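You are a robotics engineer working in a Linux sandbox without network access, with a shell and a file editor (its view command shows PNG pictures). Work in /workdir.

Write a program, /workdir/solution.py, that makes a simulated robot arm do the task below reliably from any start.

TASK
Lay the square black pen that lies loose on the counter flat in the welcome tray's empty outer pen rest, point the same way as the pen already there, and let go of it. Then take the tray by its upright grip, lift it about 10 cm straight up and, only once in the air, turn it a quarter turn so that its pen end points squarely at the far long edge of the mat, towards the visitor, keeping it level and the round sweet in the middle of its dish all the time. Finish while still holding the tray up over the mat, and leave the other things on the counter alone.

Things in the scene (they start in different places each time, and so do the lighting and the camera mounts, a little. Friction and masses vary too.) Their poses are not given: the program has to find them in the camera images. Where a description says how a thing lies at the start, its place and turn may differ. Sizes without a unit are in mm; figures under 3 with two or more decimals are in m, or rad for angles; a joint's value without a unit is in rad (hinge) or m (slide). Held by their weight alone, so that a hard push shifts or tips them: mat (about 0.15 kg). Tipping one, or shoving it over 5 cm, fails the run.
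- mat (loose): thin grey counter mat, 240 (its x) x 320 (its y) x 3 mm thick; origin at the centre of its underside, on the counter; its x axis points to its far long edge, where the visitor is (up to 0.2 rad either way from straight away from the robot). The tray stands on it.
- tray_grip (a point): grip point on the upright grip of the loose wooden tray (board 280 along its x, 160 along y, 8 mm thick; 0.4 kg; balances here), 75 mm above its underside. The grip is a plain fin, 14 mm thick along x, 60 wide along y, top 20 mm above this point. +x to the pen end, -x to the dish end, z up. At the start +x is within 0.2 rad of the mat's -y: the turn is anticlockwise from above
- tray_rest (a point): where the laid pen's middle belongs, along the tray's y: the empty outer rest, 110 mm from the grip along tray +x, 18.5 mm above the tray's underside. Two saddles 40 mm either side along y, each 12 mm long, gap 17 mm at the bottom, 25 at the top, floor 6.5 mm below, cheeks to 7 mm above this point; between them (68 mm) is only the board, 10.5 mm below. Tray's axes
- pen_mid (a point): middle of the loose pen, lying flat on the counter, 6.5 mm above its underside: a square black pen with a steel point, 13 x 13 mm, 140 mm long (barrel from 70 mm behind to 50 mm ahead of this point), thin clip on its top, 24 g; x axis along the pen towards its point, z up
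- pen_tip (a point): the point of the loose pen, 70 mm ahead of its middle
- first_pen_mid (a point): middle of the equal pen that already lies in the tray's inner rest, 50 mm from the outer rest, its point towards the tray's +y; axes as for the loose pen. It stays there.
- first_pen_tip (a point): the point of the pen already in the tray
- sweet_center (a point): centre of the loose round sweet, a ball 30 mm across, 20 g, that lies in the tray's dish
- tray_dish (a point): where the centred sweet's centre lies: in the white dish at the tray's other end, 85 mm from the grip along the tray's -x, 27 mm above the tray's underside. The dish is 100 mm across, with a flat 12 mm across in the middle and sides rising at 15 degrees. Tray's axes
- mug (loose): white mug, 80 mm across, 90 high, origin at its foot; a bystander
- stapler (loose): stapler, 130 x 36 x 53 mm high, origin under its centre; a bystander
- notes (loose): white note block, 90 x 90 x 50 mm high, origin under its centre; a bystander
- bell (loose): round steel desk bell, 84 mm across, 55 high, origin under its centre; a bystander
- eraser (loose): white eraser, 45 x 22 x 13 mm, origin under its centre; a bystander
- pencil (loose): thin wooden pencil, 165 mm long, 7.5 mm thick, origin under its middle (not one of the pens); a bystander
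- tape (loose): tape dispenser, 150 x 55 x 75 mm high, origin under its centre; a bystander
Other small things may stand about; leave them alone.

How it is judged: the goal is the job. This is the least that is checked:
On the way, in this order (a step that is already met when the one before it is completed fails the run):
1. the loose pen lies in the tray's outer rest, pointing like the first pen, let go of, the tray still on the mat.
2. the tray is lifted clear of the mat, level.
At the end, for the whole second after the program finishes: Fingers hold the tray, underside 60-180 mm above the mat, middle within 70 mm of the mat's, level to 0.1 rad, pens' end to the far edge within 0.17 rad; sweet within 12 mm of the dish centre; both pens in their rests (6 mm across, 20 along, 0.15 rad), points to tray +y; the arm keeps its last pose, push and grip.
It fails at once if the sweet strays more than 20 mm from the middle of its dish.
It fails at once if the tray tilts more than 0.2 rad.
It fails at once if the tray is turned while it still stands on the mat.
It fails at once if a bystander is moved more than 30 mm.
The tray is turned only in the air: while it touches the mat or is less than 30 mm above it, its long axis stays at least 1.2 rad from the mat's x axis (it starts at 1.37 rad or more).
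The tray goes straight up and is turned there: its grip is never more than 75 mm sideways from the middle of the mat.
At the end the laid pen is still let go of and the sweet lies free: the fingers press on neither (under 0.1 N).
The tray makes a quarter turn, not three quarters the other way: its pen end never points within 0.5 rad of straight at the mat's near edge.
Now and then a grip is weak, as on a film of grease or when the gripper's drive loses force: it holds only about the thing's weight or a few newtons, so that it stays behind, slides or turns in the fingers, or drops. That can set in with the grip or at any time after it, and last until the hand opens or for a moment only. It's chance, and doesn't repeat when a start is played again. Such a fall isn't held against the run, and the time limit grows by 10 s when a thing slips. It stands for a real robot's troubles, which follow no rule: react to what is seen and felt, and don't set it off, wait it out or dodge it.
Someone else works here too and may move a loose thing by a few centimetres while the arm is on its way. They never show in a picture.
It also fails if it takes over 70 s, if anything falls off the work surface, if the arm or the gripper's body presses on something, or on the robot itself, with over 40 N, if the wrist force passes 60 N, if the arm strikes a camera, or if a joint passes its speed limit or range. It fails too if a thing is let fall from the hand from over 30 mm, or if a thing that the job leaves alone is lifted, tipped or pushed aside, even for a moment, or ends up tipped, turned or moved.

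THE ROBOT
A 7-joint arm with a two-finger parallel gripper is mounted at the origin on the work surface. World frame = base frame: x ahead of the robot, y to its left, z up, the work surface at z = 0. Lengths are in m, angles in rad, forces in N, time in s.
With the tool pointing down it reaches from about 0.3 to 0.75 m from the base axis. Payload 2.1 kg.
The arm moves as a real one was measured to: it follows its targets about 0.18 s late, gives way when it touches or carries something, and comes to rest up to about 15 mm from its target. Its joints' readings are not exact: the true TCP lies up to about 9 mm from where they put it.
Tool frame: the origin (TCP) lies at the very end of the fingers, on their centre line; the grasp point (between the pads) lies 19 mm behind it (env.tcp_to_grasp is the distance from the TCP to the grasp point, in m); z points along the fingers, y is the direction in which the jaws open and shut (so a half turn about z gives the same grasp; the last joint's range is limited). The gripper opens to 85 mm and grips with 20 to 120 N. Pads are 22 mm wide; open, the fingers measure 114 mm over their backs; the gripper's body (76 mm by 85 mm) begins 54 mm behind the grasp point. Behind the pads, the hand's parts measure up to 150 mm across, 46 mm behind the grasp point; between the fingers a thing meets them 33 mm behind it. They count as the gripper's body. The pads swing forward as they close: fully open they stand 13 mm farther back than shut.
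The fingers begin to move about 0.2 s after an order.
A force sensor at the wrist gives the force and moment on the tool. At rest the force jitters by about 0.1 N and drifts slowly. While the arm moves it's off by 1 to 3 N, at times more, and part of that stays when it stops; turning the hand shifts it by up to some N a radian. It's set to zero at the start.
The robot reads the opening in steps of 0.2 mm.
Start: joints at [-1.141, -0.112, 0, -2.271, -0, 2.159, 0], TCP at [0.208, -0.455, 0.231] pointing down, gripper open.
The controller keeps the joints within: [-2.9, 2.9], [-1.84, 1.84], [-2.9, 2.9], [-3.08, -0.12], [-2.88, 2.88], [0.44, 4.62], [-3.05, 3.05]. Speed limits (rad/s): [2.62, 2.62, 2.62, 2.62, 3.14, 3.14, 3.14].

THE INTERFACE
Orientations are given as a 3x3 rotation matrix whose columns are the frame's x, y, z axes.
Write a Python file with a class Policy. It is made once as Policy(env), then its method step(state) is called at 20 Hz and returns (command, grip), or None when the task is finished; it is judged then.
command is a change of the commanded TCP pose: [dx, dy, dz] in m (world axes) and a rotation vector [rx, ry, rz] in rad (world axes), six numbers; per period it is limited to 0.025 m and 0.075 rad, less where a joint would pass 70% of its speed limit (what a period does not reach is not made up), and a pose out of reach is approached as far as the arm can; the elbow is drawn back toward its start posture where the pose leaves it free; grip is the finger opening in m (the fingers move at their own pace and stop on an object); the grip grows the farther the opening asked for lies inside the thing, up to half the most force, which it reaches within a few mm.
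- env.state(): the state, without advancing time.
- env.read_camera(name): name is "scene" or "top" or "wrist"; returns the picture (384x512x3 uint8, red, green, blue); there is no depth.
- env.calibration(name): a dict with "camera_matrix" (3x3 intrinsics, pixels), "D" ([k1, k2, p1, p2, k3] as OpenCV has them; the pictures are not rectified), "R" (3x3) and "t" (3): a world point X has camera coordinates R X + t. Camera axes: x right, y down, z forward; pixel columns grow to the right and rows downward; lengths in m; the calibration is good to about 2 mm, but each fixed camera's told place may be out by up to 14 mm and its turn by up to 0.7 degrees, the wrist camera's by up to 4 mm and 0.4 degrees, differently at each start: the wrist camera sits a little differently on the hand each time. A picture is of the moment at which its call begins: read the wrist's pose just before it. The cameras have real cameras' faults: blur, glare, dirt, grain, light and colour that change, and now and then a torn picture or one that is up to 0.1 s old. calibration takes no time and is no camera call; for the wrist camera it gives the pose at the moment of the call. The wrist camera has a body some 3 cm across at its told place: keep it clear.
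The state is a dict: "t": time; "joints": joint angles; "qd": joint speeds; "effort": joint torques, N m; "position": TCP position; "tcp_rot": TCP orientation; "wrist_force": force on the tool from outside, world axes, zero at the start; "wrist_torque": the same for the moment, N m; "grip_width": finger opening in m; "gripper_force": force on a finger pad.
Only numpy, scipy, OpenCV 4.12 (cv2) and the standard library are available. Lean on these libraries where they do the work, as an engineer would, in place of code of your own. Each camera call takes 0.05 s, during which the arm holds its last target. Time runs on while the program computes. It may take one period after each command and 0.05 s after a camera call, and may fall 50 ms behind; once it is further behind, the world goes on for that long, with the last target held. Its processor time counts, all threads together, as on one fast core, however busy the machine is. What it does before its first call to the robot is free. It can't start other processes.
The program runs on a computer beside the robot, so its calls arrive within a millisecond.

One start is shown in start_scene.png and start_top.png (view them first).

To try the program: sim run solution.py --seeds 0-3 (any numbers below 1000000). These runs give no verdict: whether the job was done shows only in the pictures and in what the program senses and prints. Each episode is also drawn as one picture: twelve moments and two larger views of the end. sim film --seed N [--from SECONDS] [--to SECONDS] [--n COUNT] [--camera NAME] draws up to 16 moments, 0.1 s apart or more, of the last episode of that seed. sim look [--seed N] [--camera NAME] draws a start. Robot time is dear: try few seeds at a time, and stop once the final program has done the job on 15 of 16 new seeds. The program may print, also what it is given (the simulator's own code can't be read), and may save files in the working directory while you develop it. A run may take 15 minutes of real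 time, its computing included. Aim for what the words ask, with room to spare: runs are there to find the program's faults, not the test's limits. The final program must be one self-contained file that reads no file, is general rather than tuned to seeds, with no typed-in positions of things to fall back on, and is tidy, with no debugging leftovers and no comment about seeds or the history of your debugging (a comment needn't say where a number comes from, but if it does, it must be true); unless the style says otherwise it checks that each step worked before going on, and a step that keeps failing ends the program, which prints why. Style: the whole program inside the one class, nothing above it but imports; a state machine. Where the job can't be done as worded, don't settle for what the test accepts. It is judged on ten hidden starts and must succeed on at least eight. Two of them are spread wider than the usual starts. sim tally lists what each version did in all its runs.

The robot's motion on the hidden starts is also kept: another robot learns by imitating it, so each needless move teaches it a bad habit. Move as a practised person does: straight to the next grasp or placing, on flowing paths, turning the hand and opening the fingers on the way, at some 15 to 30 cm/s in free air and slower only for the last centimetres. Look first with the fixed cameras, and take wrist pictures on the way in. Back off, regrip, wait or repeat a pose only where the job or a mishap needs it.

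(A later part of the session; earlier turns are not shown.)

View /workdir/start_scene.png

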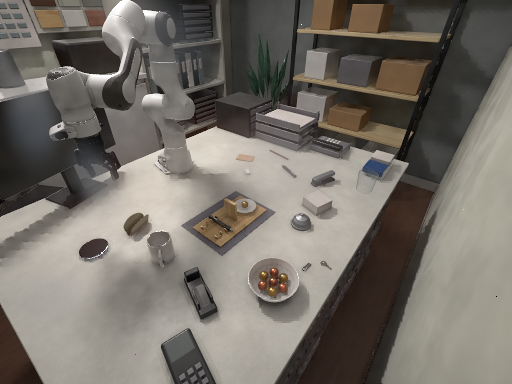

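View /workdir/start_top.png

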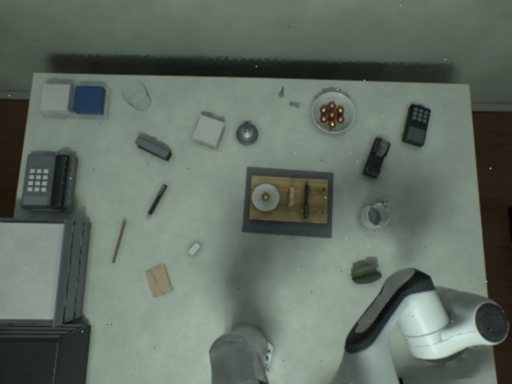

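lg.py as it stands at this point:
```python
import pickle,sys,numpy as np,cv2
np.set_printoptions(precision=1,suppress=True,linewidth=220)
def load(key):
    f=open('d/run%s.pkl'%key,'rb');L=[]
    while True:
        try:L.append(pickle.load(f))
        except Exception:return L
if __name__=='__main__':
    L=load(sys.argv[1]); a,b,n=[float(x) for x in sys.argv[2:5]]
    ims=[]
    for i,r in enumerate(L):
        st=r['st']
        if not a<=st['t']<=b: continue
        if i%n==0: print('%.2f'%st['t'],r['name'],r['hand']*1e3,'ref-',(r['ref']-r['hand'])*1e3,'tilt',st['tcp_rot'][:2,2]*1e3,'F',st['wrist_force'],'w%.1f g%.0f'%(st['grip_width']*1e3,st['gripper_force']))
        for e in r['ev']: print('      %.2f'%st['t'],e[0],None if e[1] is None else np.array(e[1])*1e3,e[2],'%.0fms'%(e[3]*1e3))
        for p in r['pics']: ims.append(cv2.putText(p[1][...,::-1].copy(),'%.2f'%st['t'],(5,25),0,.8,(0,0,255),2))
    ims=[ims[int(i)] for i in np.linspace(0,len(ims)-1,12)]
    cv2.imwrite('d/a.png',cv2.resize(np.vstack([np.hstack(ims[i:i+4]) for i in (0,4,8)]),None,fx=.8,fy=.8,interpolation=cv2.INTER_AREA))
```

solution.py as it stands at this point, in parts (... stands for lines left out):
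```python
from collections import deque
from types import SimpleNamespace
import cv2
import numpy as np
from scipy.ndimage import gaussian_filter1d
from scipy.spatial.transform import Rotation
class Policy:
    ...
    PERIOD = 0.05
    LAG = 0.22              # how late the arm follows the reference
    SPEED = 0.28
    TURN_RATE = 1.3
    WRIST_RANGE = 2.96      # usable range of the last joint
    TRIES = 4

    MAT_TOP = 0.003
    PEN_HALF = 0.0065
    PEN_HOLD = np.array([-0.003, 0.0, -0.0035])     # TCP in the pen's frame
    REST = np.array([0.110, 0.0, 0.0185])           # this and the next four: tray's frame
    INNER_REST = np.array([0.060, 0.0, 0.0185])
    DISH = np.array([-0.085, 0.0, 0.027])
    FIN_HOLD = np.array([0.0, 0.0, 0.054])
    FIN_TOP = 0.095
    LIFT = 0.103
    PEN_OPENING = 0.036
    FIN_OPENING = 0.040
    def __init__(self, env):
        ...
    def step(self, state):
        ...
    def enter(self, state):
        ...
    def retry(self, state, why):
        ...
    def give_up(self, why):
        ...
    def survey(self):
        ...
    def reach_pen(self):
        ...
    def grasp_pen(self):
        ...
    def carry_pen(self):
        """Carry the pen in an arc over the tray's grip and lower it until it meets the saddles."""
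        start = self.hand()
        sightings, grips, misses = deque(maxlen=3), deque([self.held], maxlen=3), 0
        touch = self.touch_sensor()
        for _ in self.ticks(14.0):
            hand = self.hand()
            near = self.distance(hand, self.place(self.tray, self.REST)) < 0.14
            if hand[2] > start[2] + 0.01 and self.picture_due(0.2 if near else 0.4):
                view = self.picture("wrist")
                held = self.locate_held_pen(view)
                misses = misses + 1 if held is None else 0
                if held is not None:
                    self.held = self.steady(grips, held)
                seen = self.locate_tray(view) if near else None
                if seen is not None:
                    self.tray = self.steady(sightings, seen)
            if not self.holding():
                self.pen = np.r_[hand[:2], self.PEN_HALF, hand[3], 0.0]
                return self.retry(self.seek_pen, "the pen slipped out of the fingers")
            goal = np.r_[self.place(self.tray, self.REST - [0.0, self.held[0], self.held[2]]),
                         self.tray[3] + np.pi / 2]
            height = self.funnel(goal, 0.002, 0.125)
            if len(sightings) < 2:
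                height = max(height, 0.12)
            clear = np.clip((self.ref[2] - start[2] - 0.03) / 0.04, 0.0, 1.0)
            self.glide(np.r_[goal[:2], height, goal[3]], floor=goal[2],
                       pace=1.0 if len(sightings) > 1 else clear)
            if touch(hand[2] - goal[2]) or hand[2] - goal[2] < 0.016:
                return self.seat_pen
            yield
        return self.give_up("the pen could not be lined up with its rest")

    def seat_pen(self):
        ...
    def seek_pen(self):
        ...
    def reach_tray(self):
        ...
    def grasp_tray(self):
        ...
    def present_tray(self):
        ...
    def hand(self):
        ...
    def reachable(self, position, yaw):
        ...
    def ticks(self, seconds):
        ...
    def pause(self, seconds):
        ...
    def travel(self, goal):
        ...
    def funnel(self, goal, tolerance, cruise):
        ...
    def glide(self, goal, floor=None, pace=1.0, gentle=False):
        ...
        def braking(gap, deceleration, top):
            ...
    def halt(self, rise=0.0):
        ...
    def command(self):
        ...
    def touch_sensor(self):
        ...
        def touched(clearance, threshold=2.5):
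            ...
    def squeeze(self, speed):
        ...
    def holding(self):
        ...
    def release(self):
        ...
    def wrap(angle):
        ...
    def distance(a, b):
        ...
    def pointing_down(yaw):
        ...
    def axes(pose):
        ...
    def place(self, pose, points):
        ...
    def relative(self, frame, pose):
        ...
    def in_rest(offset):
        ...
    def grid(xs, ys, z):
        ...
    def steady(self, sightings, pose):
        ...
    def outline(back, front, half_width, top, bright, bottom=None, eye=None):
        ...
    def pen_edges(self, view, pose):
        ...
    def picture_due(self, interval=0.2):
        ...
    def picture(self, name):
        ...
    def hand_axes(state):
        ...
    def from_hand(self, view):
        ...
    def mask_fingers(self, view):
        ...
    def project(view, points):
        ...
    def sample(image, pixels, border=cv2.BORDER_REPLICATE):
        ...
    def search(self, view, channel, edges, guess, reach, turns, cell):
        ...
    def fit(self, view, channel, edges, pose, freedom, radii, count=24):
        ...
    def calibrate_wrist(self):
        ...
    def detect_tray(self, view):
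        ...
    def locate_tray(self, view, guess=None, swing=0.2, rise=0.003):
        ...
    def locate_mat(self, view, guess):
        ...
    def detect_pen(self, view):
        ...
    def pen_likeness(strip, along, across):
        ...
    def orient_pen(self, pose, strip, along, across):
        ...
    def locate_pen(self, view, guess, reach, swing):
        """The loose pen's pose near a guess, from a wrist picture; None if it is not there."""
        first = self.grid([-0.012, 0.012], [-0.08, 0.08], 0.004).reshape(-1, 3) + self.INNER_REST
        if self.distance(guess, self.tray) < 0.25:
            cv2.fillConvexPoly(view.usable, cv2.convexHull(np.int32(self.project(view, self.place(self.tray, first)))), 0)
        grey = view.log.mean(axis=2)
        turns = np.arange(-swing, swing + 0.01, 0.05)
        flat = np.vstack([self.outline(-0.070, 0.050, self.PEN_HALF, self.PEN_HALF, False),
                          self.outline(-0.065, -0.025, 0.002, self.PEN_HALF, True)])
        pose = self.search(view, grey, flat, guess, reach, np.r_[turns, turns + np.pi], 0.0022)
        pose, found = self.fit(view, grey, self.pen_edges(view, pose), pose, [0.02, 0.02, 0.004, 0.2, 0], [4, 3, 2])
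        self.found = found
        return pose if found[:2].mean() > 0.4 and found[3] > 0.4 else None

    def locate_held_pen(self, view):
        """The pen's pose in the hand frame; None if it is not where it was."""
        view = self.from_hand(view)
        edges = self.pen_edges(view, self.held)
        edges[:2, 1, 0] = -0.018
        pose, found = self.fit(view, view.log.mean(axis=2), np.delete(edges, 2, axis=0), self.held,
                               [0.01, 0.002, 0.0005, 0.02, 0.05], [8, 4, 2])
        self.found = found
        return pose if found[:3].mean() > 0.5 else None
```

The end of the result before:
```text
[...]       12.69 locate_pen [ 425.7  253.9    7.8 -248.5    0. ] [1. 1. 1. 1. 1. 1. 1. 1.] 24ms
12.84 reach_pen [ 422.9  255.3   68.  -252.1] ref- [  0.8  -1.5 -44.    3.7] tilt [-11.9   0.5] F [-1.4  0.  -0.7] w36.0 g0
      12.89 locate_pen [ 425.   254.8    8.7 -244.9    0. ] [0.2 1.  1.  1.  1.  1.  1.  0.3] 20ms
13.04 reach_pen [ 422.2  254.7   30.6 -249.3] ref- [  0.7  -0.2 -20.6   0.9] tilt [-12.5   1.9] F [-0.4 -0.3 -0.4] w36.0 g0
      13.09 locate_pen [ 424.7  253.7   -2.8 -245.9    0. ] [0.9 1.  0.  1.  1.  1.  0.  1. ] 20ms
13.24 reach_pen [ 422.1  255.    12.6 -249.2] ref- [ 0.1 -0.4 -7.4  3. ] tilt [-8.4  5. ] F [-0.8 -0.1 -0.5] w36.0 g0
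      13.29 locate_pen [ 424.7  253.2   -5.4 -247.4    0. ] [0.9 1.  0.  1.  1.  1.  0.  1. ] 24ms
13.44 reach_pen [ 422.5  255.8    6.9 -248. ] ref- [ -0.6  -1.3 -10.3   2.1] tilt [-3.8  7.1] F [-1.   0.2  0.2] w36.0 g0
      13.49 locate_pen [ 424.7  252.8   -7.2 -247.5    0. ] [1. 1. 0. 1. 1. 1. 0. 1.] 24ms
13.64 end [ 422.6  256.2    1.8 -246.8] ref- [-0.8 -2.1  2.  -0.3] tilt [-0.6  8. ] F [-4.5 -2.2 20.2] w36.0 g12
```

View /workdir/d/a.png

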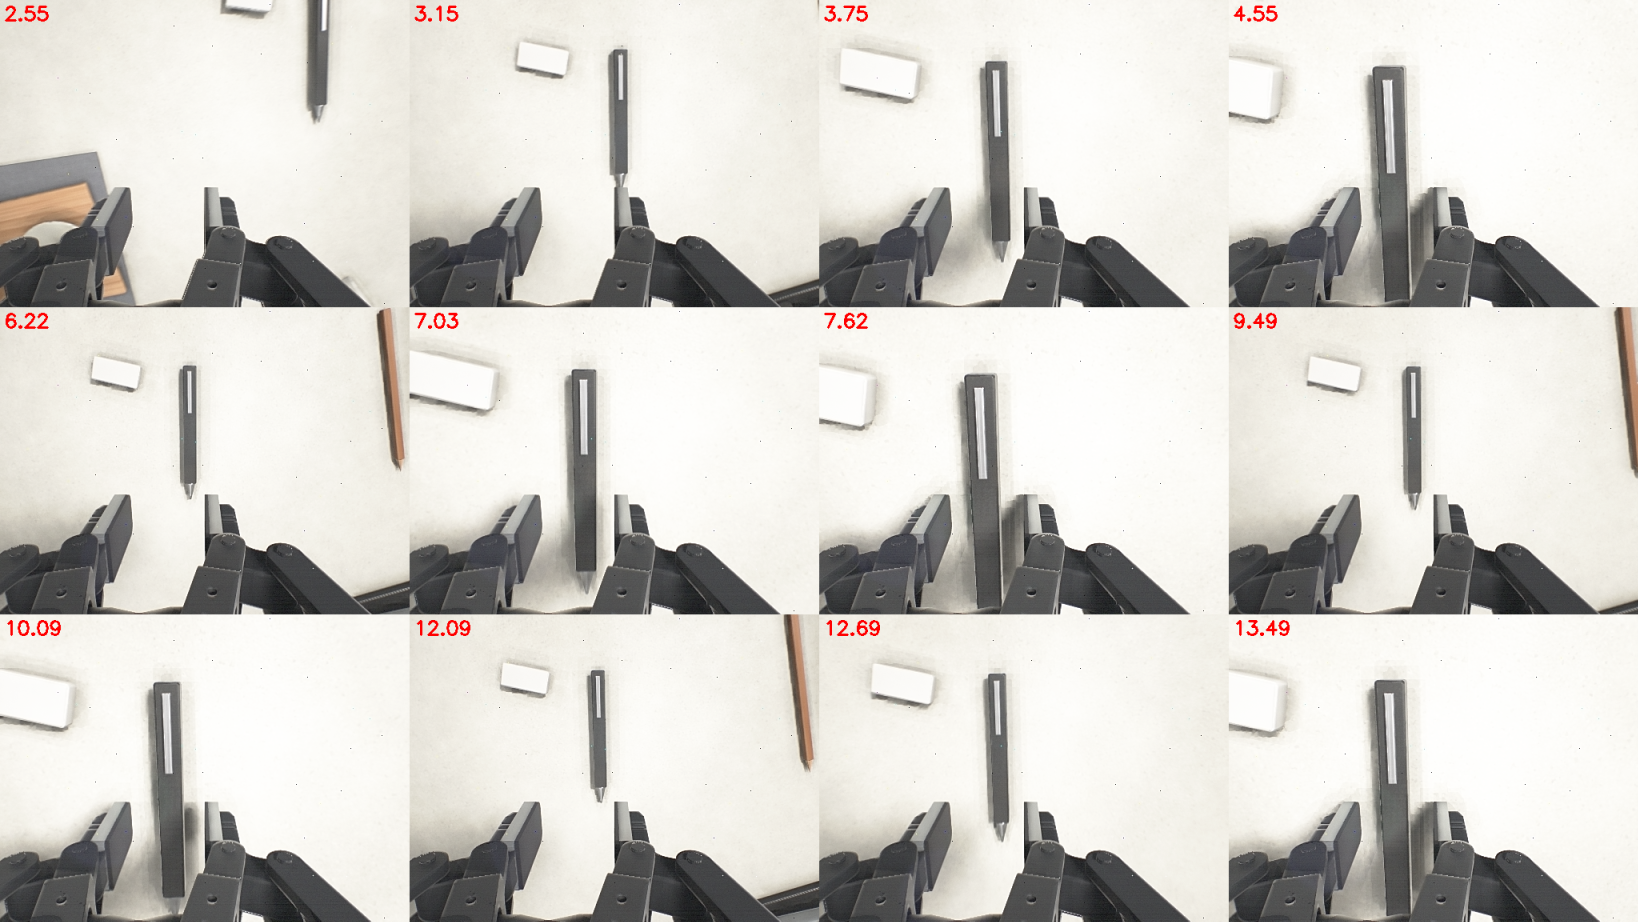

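```bash
cd /workdir; python3 lg.py 71150 17 22.5 4 | cut -c1-150; python3 - <<'E'
s=open('solution.py').read()
s=s.replace('''        pose, found = self.fit(view, grey, self.pen_edges(view, pose), pose, [0.02, 0.02, 0.004, 0.2, 0], [4, 3, 2])
        self.found = found
''','''        edges = self.pen_edges(view, rough)
        pose, found = self.fit(view, grey, edges, rough, [0.02, 0.02, 0.003, 0.2, 0], [5, 3, 2])
        if found[2:4].min() < 0.6:
            # The height comes from the barrel's length, so it takes both ends to change it.
            pose, found = self.fit(view, grey, edges, rough, [0.02, 0.02, 0, 0.2, 0], [5, 3, 2])
''').replace("pose = self.search(view, grey, flat","rough = self.search(view, grey, flat").replace("        self.found = found\n","")
s=s.replace("if touch(hand[2] - goal[2]) or hand[2] - goal[2] < 0.016:","if len(sightings) > 1 and (touch(hand[2] - goal[2]) or hand[2] - goal[2] < 0.016):")
s=s.replace("-0.003, 0.0, -0.0035","-0.003, 0.0, -0.0025")
open('solution.py','w').write(s)
E
python3 mkdev.py; sim run dev.py --seeds 0-2 | tee o.txt; python3 lg.py $(grep -m1 KEY o.txt | awk '{print $2}') 3.7 18 3
```

View /workdir/d/a.png

```text
17.14 reach_pen [  425.1   359.7     4.  -1834.5] ref- [-5.1 -2.4  1.  -3.8] tilt [ 3.5 -2.9] F [-0.3  0.   0.1] w36.0 g0
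      17.14 locate_pen [ 417.5  355.2  -10.3 4442.7    0. ] [1. 1. 0. 1. 1. 1. 0. 0.] 20ms
      17.34 locate_pen [ 417.6  355.2  -10.  4443.5    0. ] [1. 1. 0. 1. 1. 1. 0. 0.] 27ms
17.44 reach_pen [  425.6   359.6     3.1 -1830.7] ref- [-7.  -1.7  1.9 -8.8] tilt [ 9.6 -7.4] F [-0.3 -0.   0.2] w36.0 g0
      17.54 locate_pen [ 417.1  353.6  -10.6 4444.1    0. ] [1. 1. 0. 1. 1. 1. 0. 1.] 24ms
17.69 reach_pen [  424.6   360.5     2.6 -1835.3] ref- [-6.3 -2.4  2.4 -4.4] tilt [ 8.5 -7.4] F [-0.2  0.3  0. ] w36.0 g0
      17.74 locate_pen [ 417.3  353.4  -10.2 4444.9    0. ] [0.9 0.9 0.  1.  1.  1.  0.  1. ] 24ms
17.94 reach_pen [  422.9   361.8     2.3 -1849. ] ref- [-4.8 -5.3  2.7  9.9] tilt [ 3.6 -3. ] F [0.3 0.4 0.6] w36.0 g0
      17.94 locate_pen [ 417.3  353.4  -10.2 4443.7    0. ] [0.9 0.9 0.  1.  1.  1.  0.3 1. ] 23ms
      18.14 locate_pen [ 417.7  353.9   -9.3 4445.2    0. ] [0.8 0.9 0.  1.  1.  1.  0.3 1. ] 24ms
18.24 reach_pen [  419.5   359.3     2.4 -1860.4] ref- [-1.4 -2.9 -2.9 22. ] tilt [ 0.  -1.1] F [-0.1  0.1  0.3] w36.0 g0
      18.34 locate_pen [ 418.4  354.6   -7.8 4445.6    0. ] [0.8 1.  0.  1.  1.  1.  0.  1. ] 24ms
18.49 seek_pen [  417.8   357.4     2.  -1852.7] ref- [ 0.6 -0.7 16.1 14.6] tilt [3.4 0.5] F [-2.6 -0.7  8.1] w36.0 g4
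18.69 seek_pen [  419.2   358.4    10.8 -1845.3] ref- [-0.8 -1.7 51.4  7.2] tilt [5.5 8.3] F [-0.3 -0.3 -1. ] w36.0 g0
18.89 seek_pen [  423.2   356.6    47.9 -1842.8] ref- [-4.8  0.1 67.7  4.7] tilt [6.3 5.2] F [-0.5 -0.2 -0.2] w36.0 g0
19.09 seek_pen [  421.8   353.6   106.1 -1840.9] ref- [-4.   0.9 47.3  2.8] tilt [10.5 -0.9] F [-0.2 -0.1  0.3] w36.0 g0
19.29 seek_pen [  414.6   350.7   152.3 -1837.5] ref- [ 3.1  3.3 23.5 -0.6] tilt [12.2 -3.3] F [-0.2 -0.1  0.3] w36.0 g0
19.49 seek_pen [  410.6   350.    176.1 -1835.6] ref- [ 7.1  4.   9.8 -2.5] tilt [ 8.3 -3.9] F [-0.6 -0.1  0.7] w36.0 g0
      19.54 locate_pen [ 424.6  354.8    7.7 4445.9    0. ] [1. 1. 1. 1. 1. 1. 1. 1.] 116ms
      19.74 locate_pen [ 425.4  354.8    9.4 4444.9    0. ] [1. 1. 1. 1. 1. 1. 1. 1.] 24ms
19.84 reach_pen [  414.4   350.3   186.4 -1836.5] ref- [ 11.    7.1 -32.9  -1.6] tilt [ 2.6 -2.7] F [-0.3 -0.3  0.5] w36.0 g0
      19.94 locate_pen [ 424.4  354.6    7.8 4443.     0. ] [1. 1. 1. 1. 1. 1. 1. 1.] 28ms
20.09 reach_pen [  417.7   352.1   164.4 -1838.6] ref- [  8.    5.5 -61.3  -0.5] tilt [-9.6 -3.4] F [-0.6  0.2  0.1] w36.0 g0
      20.14 locate_pen [ 424.1  354.8    8.1 4443.3    0. ] [1. 1. 1. 1. 1. 1. 1. 1.] 23ms
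20.34 reach_pen [  423.3   359.5   112.7 -1841.7] ref- [  1.9  -1.8 -61.7   1.9] tilt [-21.4   7.3] F [-0.3 -0.3  0.8] w36.0 g0
      20.34 locate_pen [ 423.6  354.8    8.3 4445.3    0. ] [0.8 1.  1.  1.  1.  1.  1.  1. ] 23ms
      20.54 locate_pen [ 422.9  354.9    8.5 4446.8    0. ] [0.  1.  0.8 1.  1.  1.  1.  1. ] 24ms
20.64 reach_pen [  426.5   362.4    49.2 -1835.7] ref- [ -2.   -4.7 -19.1  -2.6] tilt [-22.4  10.8] F [-0.6  0.2 -0.9] w36.0 g0
      20.74 locate_pen [ 422.5  355.2    8.7 4449.7    0. ] [0.  0.9 0.6 0.8 1.  1.  1.  1. ] 28ms
20.89 reach_pen [  428.1   361.8    31.3 -1821.9] ref- [ -4.3  -3.9  -2.7 -14.7] tilt [-11.3   5.3] F [-0.5 -0.3 -0.4] w36.0 g0
      20.94 locate_pen [ 422.2  355.3    8.2 4451.2    0. ] [0.  0.9 1.  0.8 1.  1.  1.  1. ] 24ms
21.14 reach_pen [  428.1   361.6    29.6 -1817.9] ref- [ -4.9  -3.5  -1.  -15.3] tilt [-1.6  2.6] F [-0.2  0.   0.1] w36.0 g0
      21.14 locate_pen [ 422.2  355.4    8.2 4452.2    0. ] [0.  0.9 0.8 1.  1.  1.  1.  1. ] 22ms
      21.34 locate_pen [ 422.   355.     7.7 4452.3    0. ] [0.  1.  0.7 0.8 1.  1.  1.  1. ] 28ms
21.44 reach_pen [  425.    359.8    26.1 -1825.6] ref- [ -2.1  -1.6 -10.6  -5.6] tilt [ 1.2 -0.9] F [-0.4 -0.1  0.2] w36.0 g0
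      21.54 locate_pen [ 422.   355.4    8.1 4452.     0. ] [0.  1.  0.5 0.8 1.  1.  1.  1. ] 27ms
21.69 reach_pen [  422.1   356.8    20.  -1830.3] ref- [  0.7   1.5 -13.7  -0.7] tilt [ 3.9 -1.2] F [-0.4  0.2  0.6] w36.0 g0
      21.74 locate_pen [ 420.   355.    -2.1 4446.2    0. ] [1.  1.  0.1 0.8 1.  1.  0.  1. ] 20ms
21.94 reach_pen [  420.3   355.3     9.5 -1831.3] ref- [ 1.8  2.7 -5.9 -1.9] tilt [ 3. -2.] F [-0.3 -0.1 -0.1] w36.0 g0
      21.94 locate_pen [ 419.4  355.1   -3.9 4444.7    0. ] [0.9 1.  0.  0.9 1.  1.  0.  1. ] 24ms
      22.14 locate_pen [ 418.8  355.1   -6.4 4444.4    0. ] [0.9 1.  0.  1.  1.  1.  0.  1. ] 24ms
22.24 reach_pen [  419.6   355.      2.9 -1832.7] ref- [ 0.7  3.  -6.7 -5.3] tilt [ 3.1 -2.4] F [-0.   0.   0.3] w36.0 g0
22.44 seek_pen [  419.8   355.3     2.5 -1835.4] ref- [ 0.5  2.7 21.9 -2.8] tilt [ 4.7 -2.1] F [-0.5 -0.9  1. ] w36.0 g0
seed 0: ran (18.75 s)
  peaks (forces smoothed over 0.04 s; joint_speed as a share of its limit): {'wrist_N': 6.33, 'joint_speed': 0.36}
  printed:
    KEY 31421
    survey@0.0 reach_pen@0.0 grasp_pen@4.8 carry_pen@5.3 seat_pen@9.0 reach_tray@9.6 grasp_tray@12.7 present_tray@13.3 end@17.4
seed 1: ran (20.7 s)
  peaks (forces smoothed over 0.04 s; joint_speed as a share of its limit): {'wrist_N': 11.93, 'joint_speed': 0.58}
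  printed:
    KEY 71150
    survey@0.0 reach_pen@0.0 grasp_pen@5.7 carry_pen@6.2 seat_pen@10.7 reach_tray@11.4 grasp_tray@14.5 present_tray@15.2 end@19.4
seed 2: ran (21.25 s)
  peaks (forces smoothed over 0.04 s; joint_speed as a share of its limit): {'wrist_N': 5.63, 'joint_speed': 0.36}; upsets: ['pen was moved 19 mm at 3.6 s']
  printed:
    KEY 01257
    survey@0.0 reach_pen@0.0 grasp_pen@5.0 carry_pen@5.5 seat_pen@10.6 reach_tray@11.2 grasp_tray@14.8 present_tray@15.6 end@19.9
seed 0 drawn, picture: /workdir/pics/film_27_0.png
seed 1 drawn, picture: /workdir/pics/film_27_1.png
seed 2 drawn, picture: /workdir/pics/film_27_2.png
3 run
3.70 reach_pen [ 422.8  253.    70.7 -253.6] ref- [  0.4   1.2 -44.    4.3] tilt [-4.7  1.2] F [-0.7 -0.3 -0.1] w36.0 g0
      3.75 locate_pen [ 424.7  254.9    8.2 -244.2    0. ] [0.9 1.  1.  1.  1.  1.  1.  1. ] 28ms
3.90 reach_pen [ 421.2  253.5   37.4 -251.7] ref- [  1.5   1.2 -25.8   3.2] tilt [-8.1  3. ] F [-0.6 -0.4 -1.1] w36.0 g0
      3.95 locate_pen [ 424.4  255.3    7.8 -240.7    0. ] [0.2 1.  0.2 1.  1.  1.  1.  0.7] 28ms
4.10 reach_pen [ 418.7  254.5   15.8 -250.9] ref- [ 3.2  1.  -7.2  6.1] tilt [-10.6   4.2] F [-0.8 -0.4 -0.5] w36.0 g0
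      4.15 locate_pen [ 424.4  255.4    7.8 -240.7    0. ] [0.  0.8 0.  1.  1.  1.  0.  0. ] 24ms
4.30 reach_pen [ 419.6  256.4    8.9 -247.7] ref- [ 1.9 -0.4 -2.8  6.5] tilt [-6.9  3. ] F [-0.7 -0.1 -0.1] w36.0 g0
      4.35 locate_pen None [0.  0.7 0.  1.  1.  1.  0.  0. ] 28ms
4.50 reach_pen [ 421.7  257.3    8.2 -243.9] ref- [-0.2 -1.2 -2.9  3.1] tilt [ 0.7 -0.3] F [-0.7 -0.   0. ] w36.0 g0
      4.55 locate_pen None [0.  0.6 0.  1.  1.  1.  0.  0. ] 28ms
4.70 reach_pen [ 422.6  256.6    7.  -242.5] ref- [-1.1 -0.6 -1.7  1.8] tilt [ 4.9 -3.8] F [-0.9 -0.   0.2] w36.0 g0
      4.75 locate_pen None [0.  0.6 0.  1.  1.  1.  0.7 0. ] 24ms
4.90 grasp_pen [ 423.1  255.6    5.6 -242.1] ref- [-1.6  0.4 -0.3  1.4] tilt [ 7.  -6.9] F [-0.7 -0.  -0. ] w36.0 g0
5.05 grasp_pen [ 423.5  255.1    5.1 -241.3] ref- [-2.   1.   0.2  0.6] tilt [ 9.1 -9.4] F [-0.9 -0.1  0.1] w30.8 g0
5.20 grasp_pen [ 424.1  254.9    5.  -240.2] ref- [-2.6  1.2  0.3 -0.5] tilt [ 12.1 -11.8] F [-0.6 -0.2  1. ] w11.2 g61
5.35 carry_pen [ 424.4  255.3    4.9 -243.2] ref- [-3.   0.7  6.4  2.5] tilt [ 13.2 -13.1] F [-1.5 -0.4  3.8] w11.2 g61
5.50 carry_pen [ 424.5  256.6    5.1 -252.8] ref- [-3.  -0.5 30.2 12.1] tilt [11.3 -9.9] F [-1.1 -0.3 -0.5] w11.2 g61
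5.65 carry_pen [ 425.7  258.6   10.9 -259.5] ref- [ 1.8 -8.7 61.5 22.8] tilt [8.1 0.6] F [-1.3  0.1 -1.3] w11.2 g61
      5.70 locate_held_pen [  0.2  -0.7   0.8   5.  -38. ] [0.  0.9 1.  1.  1.  0.  1. ] 8ms
5.85 carry_pen [ 433.1  256.    46.2 -255.1] ref- [ 19.8 -44.4  64.7  34.5] tilt [7.7 1.8] F [-0.7  0.1 -0.4] w11.2 g61
6.00 carry_pen [ 445.6  240.7   80.7 -236.5] ref- [ 24.4 -67.4  47.5  27.7] tilt [10.7 -2.1] F [-0.8  2.6  0.5] w11.2 g61
      6.10 locate_held_pen [  0.3  -0.5   0.7  10.3 -35.5] [0.  0.9 1.  1.  1.  0.  1. ] 8ms
6.20 carry_pen [ 474.5  184.1  119.8 -222.5] ref- [ 15.4 -63.1  21.2  29. ] tilt [17.6 -8.2] F [ 0.1 -1.5  1.5] w11.2 g61
6.35 carry_pen [ 487.3  146.3  131.2 -209.1] ref- [ 15.1 -65.4  13.   26.4] tilt [ 17.  -10.9] F [-1.5  0.8  0.6] w11.2 g61
6.50 carry_pen [ 500.3  102.9  136.6 -192.5] ref- [ 12.4 -62.8   8.7  20.4] tilt [ 13.6 -13. ] F [-1.5 -0.1 -0.6] w11.2 g61
      6.50 locate_held_pen [  0.2  -0.5   0.6   8.5 -30.5] [0.  0.9 1.  1.  1.  0.  1. ] 9ms
6.70 carry_pen [ 512.2   50.3  142.  -178. ] ref- [ 11.2 -65.1   3.7  19.4] tilt [ 12.3 -14.2] F [0.1 0.7 0.2] w11.2 g61
6.85 carry_pen [ 518.8   10.1  147.1 -161.7] ref- [ 10.  -66.5  -1.3  12.5] tilt [ 13.1 -15.3] F [0.1 0.2 0.7] w11.2 g61
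      6.90 locate_held_pen [  0.2  -0.4   0.6  10.9 -30.9] [0. 1. 1. 1. 1. 0. 1.] 8ms
7.05 carry_pen [ 525.4  -47.6  151.1 -152. ] ref- [  7.9 -64.7  -5.2  14.7] tilt [ 13.5 -15.7] F [-0.6 -1.4  0.5] w11.2 g61
7.20 carry_pen [ 528.3  -84.2  150.4 -138.6] ref- [  5.8 -70.1  -4.4   9.5] tilt [ 11.9 -15.8] F [-1.   0.8  0.2] w11.2 g61
      7.30 locate_held_pen [  0.3  -0.4   0.4  11.9 -28.4] [0. 1. 1. 1. 1. 0. 1.] 10ms
7.40 carry_pen [ 529.9 -144.4  147.3 -129.5] ref- [  2.7 -65.8  -1.4  10.2] tilt [  8.9 -16.3] F [-0.8 -1.4  0.7] w11.2 g61
      7.50 locate_held_pen [  0.3  -0.3   0.4  11.5 -33.7] [0. 1. 1. 1. 1. 0. 1.] 8ms
      7.50 locate_tray [  533.1  -193.2     7.2 -1659.5     0. ] [0.4 1.  0.7 1. ] 8ms
7.60 carry_pen [ 528.7 -193.4  145.2 -118.8] ref- [  0.4 -61.4   3.9  19.6] tilt [  5.4 -16.3] F [-0.6 -0.6 -0.5] w11.2 g61
      7.70 locate_held_pen [  0.2  -0.4   0.4   9.4 -31.5] [0. 1. 1. 1. 1. 0. 1.] 8ms
      7.70 locate_tray [  531.9  -194.2     5.4 -1661.3     0. ] [0.5 1.  1.  0.7] 12ms
7.80 carry_pen [ 525.5 -240.8  146.8 -102.4] ref- [  0.1 -42.7   1.2  11.5] tilt [  2.4 -16.5] F [-0.5 -0.8  0. ] w11.2 g61
      7.90 locate_held_pen [  0.2  -0.3   0.3   9.6 -33.9] [0. 1. 1. 1. 1. 0. 1.] 8ms
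      7.90 locate_tray [  530.9  -194.4     4.2 -1663.      0. ] [0.6 0.9 1.  0.3] 8ms
8.00 carry_pen [ 522.2 -274.5  148.6  -90.5] ref- [  0.7 -23.3 -21.1   0. ] tilt [  1.5 -15.5] F [-1.3 -1.1  0.2] w11.2 g61
      8.10 locate_held_pen [  0.2  -0.5   0.2   6.4 -35. ] [0. 1. 1. 1. 1. 0. 1.] 8ms
      8.10 locate_tray [  529.2  -199.7     2.2 -1661.1     0. ] [0.7 0.9 0.8 0. ] 12ms
8.20 carry_pen [ 518.4 -290.3  137.3  -84.6] ref- [  2.8 -12.5 -36.6  -5.9] tilt [-7.8 -7.8] F [-1.4 -0.3  0.4] w11.2 g61
      8.30 locate_held_pen [  0.2  -0.5   0.1   6.6 -34.7] [0. 1. 1. 1. 1. 0. 1.] 8ms
      8.30 locate_tray [  529.9  -193.      4.6 -1664.7     0. ] [0.3 0.7 0.7 0. ] 7ms
8.40 carry_pen [ 516.7 -298.   110.8  -83.3] ref- [  3.2  -5.8 -34.6  -8.6] tilt [-15.5  -2.1] F [-0.8 -0.6  0.1] w11.2 g61
      8.50 locate_held_pen [  0.2  -0.5   0.    6.1 -33.1] [0. 1. 1. 1. 1. 0. 1.] 4ms
      8.50 locate_tray [  529.8  -192.3     4.5 -1664.3     0. ] [0.2 0.7 0.6 0. ] 8ms
8.60 carry_pen [ 517.9 -301.7   82.6  -85.2] ref- [  1.5  -1.  -32.8  -8. ] tilt [-13.9   0.2] F [-0.6 -0.6 -0.8] w11.2 g61
      8.70 locate_held_pen [  0.2  -0.5  -0.    6.3 -34.1] [0. 1. 1. 1. 1. 0. 1.] 4ms
      8.70 locate_tray [  529.7  -191.7     4.2 -1664.4     0. ] [0.1 0.6 0.6 0. ] 12ms
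8.80 carry_pen [ 520.  -303.1   57.9  -88.5] ref- [ -0.7   1.2 -26.3  -5. ] tilt [-7.1  0.9] F [-0.4 -0.1 -0.5] w11.2 g61
      8.90 locate_held_pen [  0.2  -0.5  -0.1   6.2 -31. ] [0. 1. 1. 1. 1. 0. 1.] 8ms
      8.90 locate_tray [  529.7  -191.      4.5 -1664.9     0. ] [0.  0.6 0.5 0. ] 8ms
9.00 seat_pen [ 520.8 -302.8   35.5  -90.7] ref- [ -1.6   1.6 -12.   -2.9] tilt [-3.7  1.1] F [-0.8 -0.5 -0.3] w11.2 g61
9.15 seat_pen [ 521.  -302.5   26.1  -90.8] ref- [-1.7  1.3 -7.2 -2.8] tilt [-2.2  1. ] F [-0.6 -0.2 -0.2] w11.2 g61
9.30 seat_pen [ 521.6 -302.    21.   -90.8] ref- [-2.4  0.8  0.  -2.9] tilt [0.9 1.8] F [-4.4  1.3 11.7] w11.2 g62
9.45 seat_pen [ 522.5 -302.    21.2  -91.4] ref- [-3.3  0.9 -0.1 -2.2] tilt [4.6 2.6] F [-1.4  0.3  1.8] w11.2 g61
9.60 reach_tray [ 522.7 -302.    21.1  -92.6] ref- [-3.4  0.8  2.  -1.1] tilt [6.1 4.5] F [-0.7 -0.3  0.4] w24.5 g0
9.75 reach_tray [ 522.7 -301.8   21.   -93.2] ref- [-3.5  0.6 20.1 -0.4] tilt [7.1 6.4] F [-0.9 -0.4  0.2] w36.0 g0
9.90 reach_tray [ 524.2 -302.6   24.4  -93.8] ref- [-5.   1.4 49.2  0.1] tilt [12.1  4.7] F [-1.2  0.1 -1.2] w36.0 g0
10.05 reach_tray [ 527.  -302.6   43.9  -93.3] ref- [-7.8  1.4 55.8 -0.3] tilt [19.3  6.1] F [-0.9  0.5 -1.4] w36.0 g0
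      10.15 locate_tray [  532.7  -158.      3.2 -1663.3     0. ] [0.1 0.5 0.9 0. ] 12ms
      10.15 locate_pen None [0.1 0.4 0.  0.9 0.9 0.9 1.  0. ] 16ms
10.25 reach_tray [ 527.4 -301.3   87.1  -85. ] ref- [-3.9  8.2 34.4 -8.3] tilt [22.5  9.7] F [-1.7  0.2  1.1] w36.0 g0
      10.35 locate_tray [  530.2  -185.4     3.8 -1664.      0. ] [0.2 0.7 0.6 0. ] 12ms
      10.35 locate_pen [ 522.6 -304.2   22.2 -102.2    0. ] [0.7 0.7 1.  1.  1.  1.  1.  1. ] 16ms
10.45 reach_tray [ 525.7 -297.1  115.2  -78.6] ref- [  3.4  42.   15.5 -14.5] tilt [18.9 10.8] F [-1.2  0.   0.5] w40.0 g0
      10.55 locate_tray [  530.3  -192.8     4.2 -1665.      0. ] [0.4 0.8 0.8 0. ] 12ms
      10.55 locate_pen [ 523.1 -304.8   22.7 -116.3    0. ] [0.6 0.5 1.  1.  1.  1.  1.  1. ] 12ms
10.65 reach_tray [ 533.2 -272.6  126.5  -81.7] ref- [ -2.7  55.8   6.8 -11.4] tilt [14.2 14.4] F [-0.4 -1.   0.9] w40.0 g0
      10.75 locate_tray [  531.1  -194.1     3.5 -1666.8     0. ] [0.5 0.9 0.7 0.2] 12ms
10.85 reach_tray [ 541.2 -227.3  129.4  -81. ] ref- [-10.8  27.8   4.3 -13. ] tilt [ 7.  18.4] F [-0.8  0.4 -0.5] w40.0 g0
      10.95 locate_tray [  531.8  -193.9     4.8 -1666.1     0. ] [0.4 1.  0.9 0.8] 8ms
11.05 reach_tray [ 539.3 -200.9  132.   -87. ] ref- [-8.3  6.1  2.1 -8.1] tilt [ 0.  18.3] F [-0.2  0.8  0.2] w40.0 g0
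      11.15 locate_tray [  532.1  -193.7     5.1 -1665.6     0. ] [0.3 1.  1.  0.8] 8ms
11.25 reach_tray [ 533.7 -196.   134.2  -97.1] ref- [ -2.1   2.  -21.6   1.7] tilt [-4.  13.9] F [-0.9  0.   0.3] w40.0 g0
      11.35 locate_tray [  532.1  -193.5     5.  -1664.6     0. ] [0.3 1.  1.  0.8] 8ms
11.45 reach_tray [ 528.5 -195.3  125.6 -102.2] ref- [  3.5   1.5 -43.8   7.3] tilt [-3.   6.5] F [-0.9 -0.5 -0. ] w40.0 g0
      11.55 locate_tray [  532.   -193.      5.4 -1663.      0. ] [0.1 1.  0.7 0.8] 11ms
11.65 reach_tray [ 524.4 -193.5   98.8 -101.4] ref- [  7.7  -0.1 -32.9   7.4] tilt [-1.4  0.2] F [-0.7 -0.1  0.4] w40.0 g0
      11.75 locate_tray [  535.1  -159.3     8.3 -1663.3     0. ] [0.1 0.9 0.6 0. ] 11ms
11.85 reach_tray [ 525.  -192.1   74.1  -97.7] ref- [  7.1  -0.9 -12.3   4.9] tilt [-3.4 -1.4] F [-0.9 -0.5 -0.2] w40.0 g0
      11.95 locate_tray [  531.9  -193.7     7.6 -1661.4     0. ] [0.1 0.9 0.  0.7] 8ms
12.05 reach_tray [ 526.1 -191.3   64.   -95.5] ref- [ 6.  -1.7 -2.5  3.2] tilt [-2.1 -1.9] F [-0.9 -0.1 -0.4] w40.0 g0
      12.15 locate_tray [  531.9  -193.6     7.6 -1661.6     0. ] [0.  0.9 0.  0.7] 12ms
12.25 reach_tray [ 527.1 -191.    62.5  -94.6] ref- [ 4.9 -2.5 -0.9  3.5] tilt [ 0.4 -2.6] F [-0.8  0.1  0.1] w40.0 g0
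      12.35 locate_tray [  531.9  -193.3     7.  -1661.3     0. ] [0.1 0.9 0.  0.7] 12ms
12.45 reach_tray [ 529.  -191.7   63.4  -94.5] ref- [ 2.9 -1.9 -1.8  3.8] tilt [ 3.3 -3.7] F [-1.1 -0.1  0.4] w40.0 g0
      12.55 locate_tray [  532.   -193.1     6.9 -1662.3     0. ] [0.1 0.9 0.  0.6] 11ms
12.65 grasp_tray [ 531.5 -192.6   63.1  -94.4] ref- [ 0.5 -0.8 -2.   3.6] tilt [ 5.2 -4.4] F [-0.7 -0.1  0.3] w40.0 g0
12.80 grasp_tray [ 532.5 -192.9   62.   -94.3] ref- [-0.6 -0.4 -0.8  3.6] tilt [ 4.7 -4.3] F [-0.8  0.1  0.2] w40.0 g0
12.95 grasp_tray [ 532.9 -193.1   61.1  -94.4] ref- [-0.9 -0.2  0.1  3.7] tilt [ 3.9 -4. ] F [-0.9 -0.2  0.1] w31.1 g0
13.10 grasp_tray [ 533.  -193.1   60.9  -94.4] ref- [-1.  -0.2  0.2  3.6] tilt [ 3.8 -4. ] F [-1.   0.5  0.3] w22.1 g0
13.25 grasp_tray [ 533.7 -192.    61.1  -92. ] ref- [-1.7 -1.3  0.   1.2] tilt [ 4.4 -3.8] F [-1.5  0.7  2.3] w13.7 g30
13.45 present_tray [ 533.9 -192.1   61.3  -91.7] ref- [-1.9 -1.2  5.1  0.9] tilt [ 4.8 -4.1] F [-2.1  0.2  1.2] w13.3 g58
13.60 present_tray [ 534.1 -192.2   61.5  -91.6] ref- [-2.2 -1.2 16.2  0.9] tilt [ 5.2 -4.3] F [-2.2 -0.3 -0.3] w13.3 g58
13.75 present_tray [ 534.5 -192.3   62.6  -91.6] ref- [-2.6 -1.  33.1  0.9] tilt [ 2.8 -3.4] F [-1.  -0.  -4.3] w13.3 g58
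13.95 present_tray [ 535.7 -192.7   71.4  -91.6] ref- [-3.7 -0.7 50.7  0.9] tilt [-3.2 -1.1] F [-1.5 -0.2 -5.4] w13.3 g58
14.10 present_tray [ 536.7 -193.3   91.4  -92.4] ref- [-4.7  0.  45.5  1.7] tilt [-4.5 -0.2] F [-0.9  0.2 -3.6] w13.3 g58
14.30 present_tray [ 536.2 -194.   121.   -94.1] ref- [-4.2  0.7 30.3  3.4] tilt [ 1.8 -1.9] F [-0.7  0.1 -3. ] w13.3 g58
14.45 present_tray [ 533.9 -193.8  134.5  -95.3] ref- [-1.9  0.5 23.3  4.5] tilt [ 1.5 -1.5] F [-1.  -0.3 -4. ] w13.3 g59
14.65 present_tray [ 531.2 -193.   146.4  -95.8] ref- [ 0.7 -0.3 16.2 43.6] tilt [-0.4 -0.4] F [-1.  -0.3 -3.6] w13.3 g61
14.80 present_tray [ 530.2 -192.7  151.2  -86.9] ref- [ 1.7 -0.6 12.5 97.6] tilt [-1.2 -0. ] F [-1.  -0.2 -3.9] w13.3 g61
14.95 present_tray [ 530.3 -192.7  156.   -42.2] ref- [  1.7  -0.6   8.2 147.5] tilt [-1.7  0.2] F [-1.1 -0.3 -4.1] w13.3 g61
15.15 present_tray [ 531.  -193.2  161.1   46.7] ref- [  0.9  -0.2   3.2 237. ] tilt [-0.5  0.1] F [-1.5 -0.1 -4. ] w13.3 g61
15.30 present_tray [ 531.7 -192.9  163.3  177.1] ref- [  0.3  -0.4   1.  256.7] tilt [0.2 1.1] F [-1.2 -0.4 -4.2] w13.3 g61
15.50 present_tray [ 532.2 -192.8  164.5  352.9] ref- [ -0.3  -0.5  -0.2 280.9] tilt [0.8 2.1] F [-0.8 -0.8 -3.7] w13.3 g61
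15.65 present_tray [ 532.1 -193.   164.5  502.6] ref- [ -0.2  -0.3  -0.2 280.5] tilt [0.2 1.1] F [-0.5 -1.3 -4.2] w13.3 g61
15.85 present_tray [ 532.1 -193.1  164.5  710.7] ref- [ -0.2  -0.3  -0.2 250.2] tilt [0.3 1.1] F [-0.9 -0.5 -4. ] w13.3 g61
16.00 present_tray [ 532.  -193.3  164.6  836.9] ref- [ -0.1  -0.   -0.3 233.6] tilt [0.2 0.6] F [-1.1 -1.  -3.7] w13.3 g61
16.15 present_tray [ 532.  -193.3  164.6  972. ] ref- [ -0.1  -0.1  -0.3 188.2] tilt [0.2 0.7] F [-0.7 -1.  -4.3] w13.3 g61
16.35 present_tray [ 532.  -193.4  164.6 1096.5] ref- [ -0.1   0.1  -0.3 157.5] tilt [0.4 0.9] F [-0.9 -1.4 -4. ] w13.3 g61
16.50 present_tray [ 532.  -193.4  164.6 1185.6] ref- [ -0.    0.   -0.3 116.5] tilt [0.2 0.7] F [-0.8 -1.1 -4. ] w13.3 g61
16.70 present_tray [ 532.  -193.4  164.6 1262.2] ref- [-0.1  0.  -0.3 81.6] tilt [0.3 0.8] F [-1.  -1.1 -4.1] w13.3 g61
16.85 present_tray [ 532.  -193.4  164.6 1305.6] ref- [-0.1  0.1 -0.3 53.3] tilt [0.3 0.6] F [-0.8 -1.2 -3.8] w13.3 g61
17.05 present_tray [ 532.  -193.4  164.6 1342.5] ref- [-0.   0.1 -0.3 24.7] tilt [0.2 0.5] F [-0.7 -1.5 -3.8] w13.3 g61
17.20 present_tray [ 532.  -193.4  164.6 1357.6] ref- [-0.   0.1 -0.3 10.9] tilt [0.2 0.6] F [-0.7 -1.5 -4. ] w13.3 g61
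17.35 present_tray [ 532.  -193.4  164.6 1367.6] ref- [-0.   0.1 -0.3  0.9] tilt [0.2 0.6] F [-0.7 -1.3 -4.2] w13.3 g61
```

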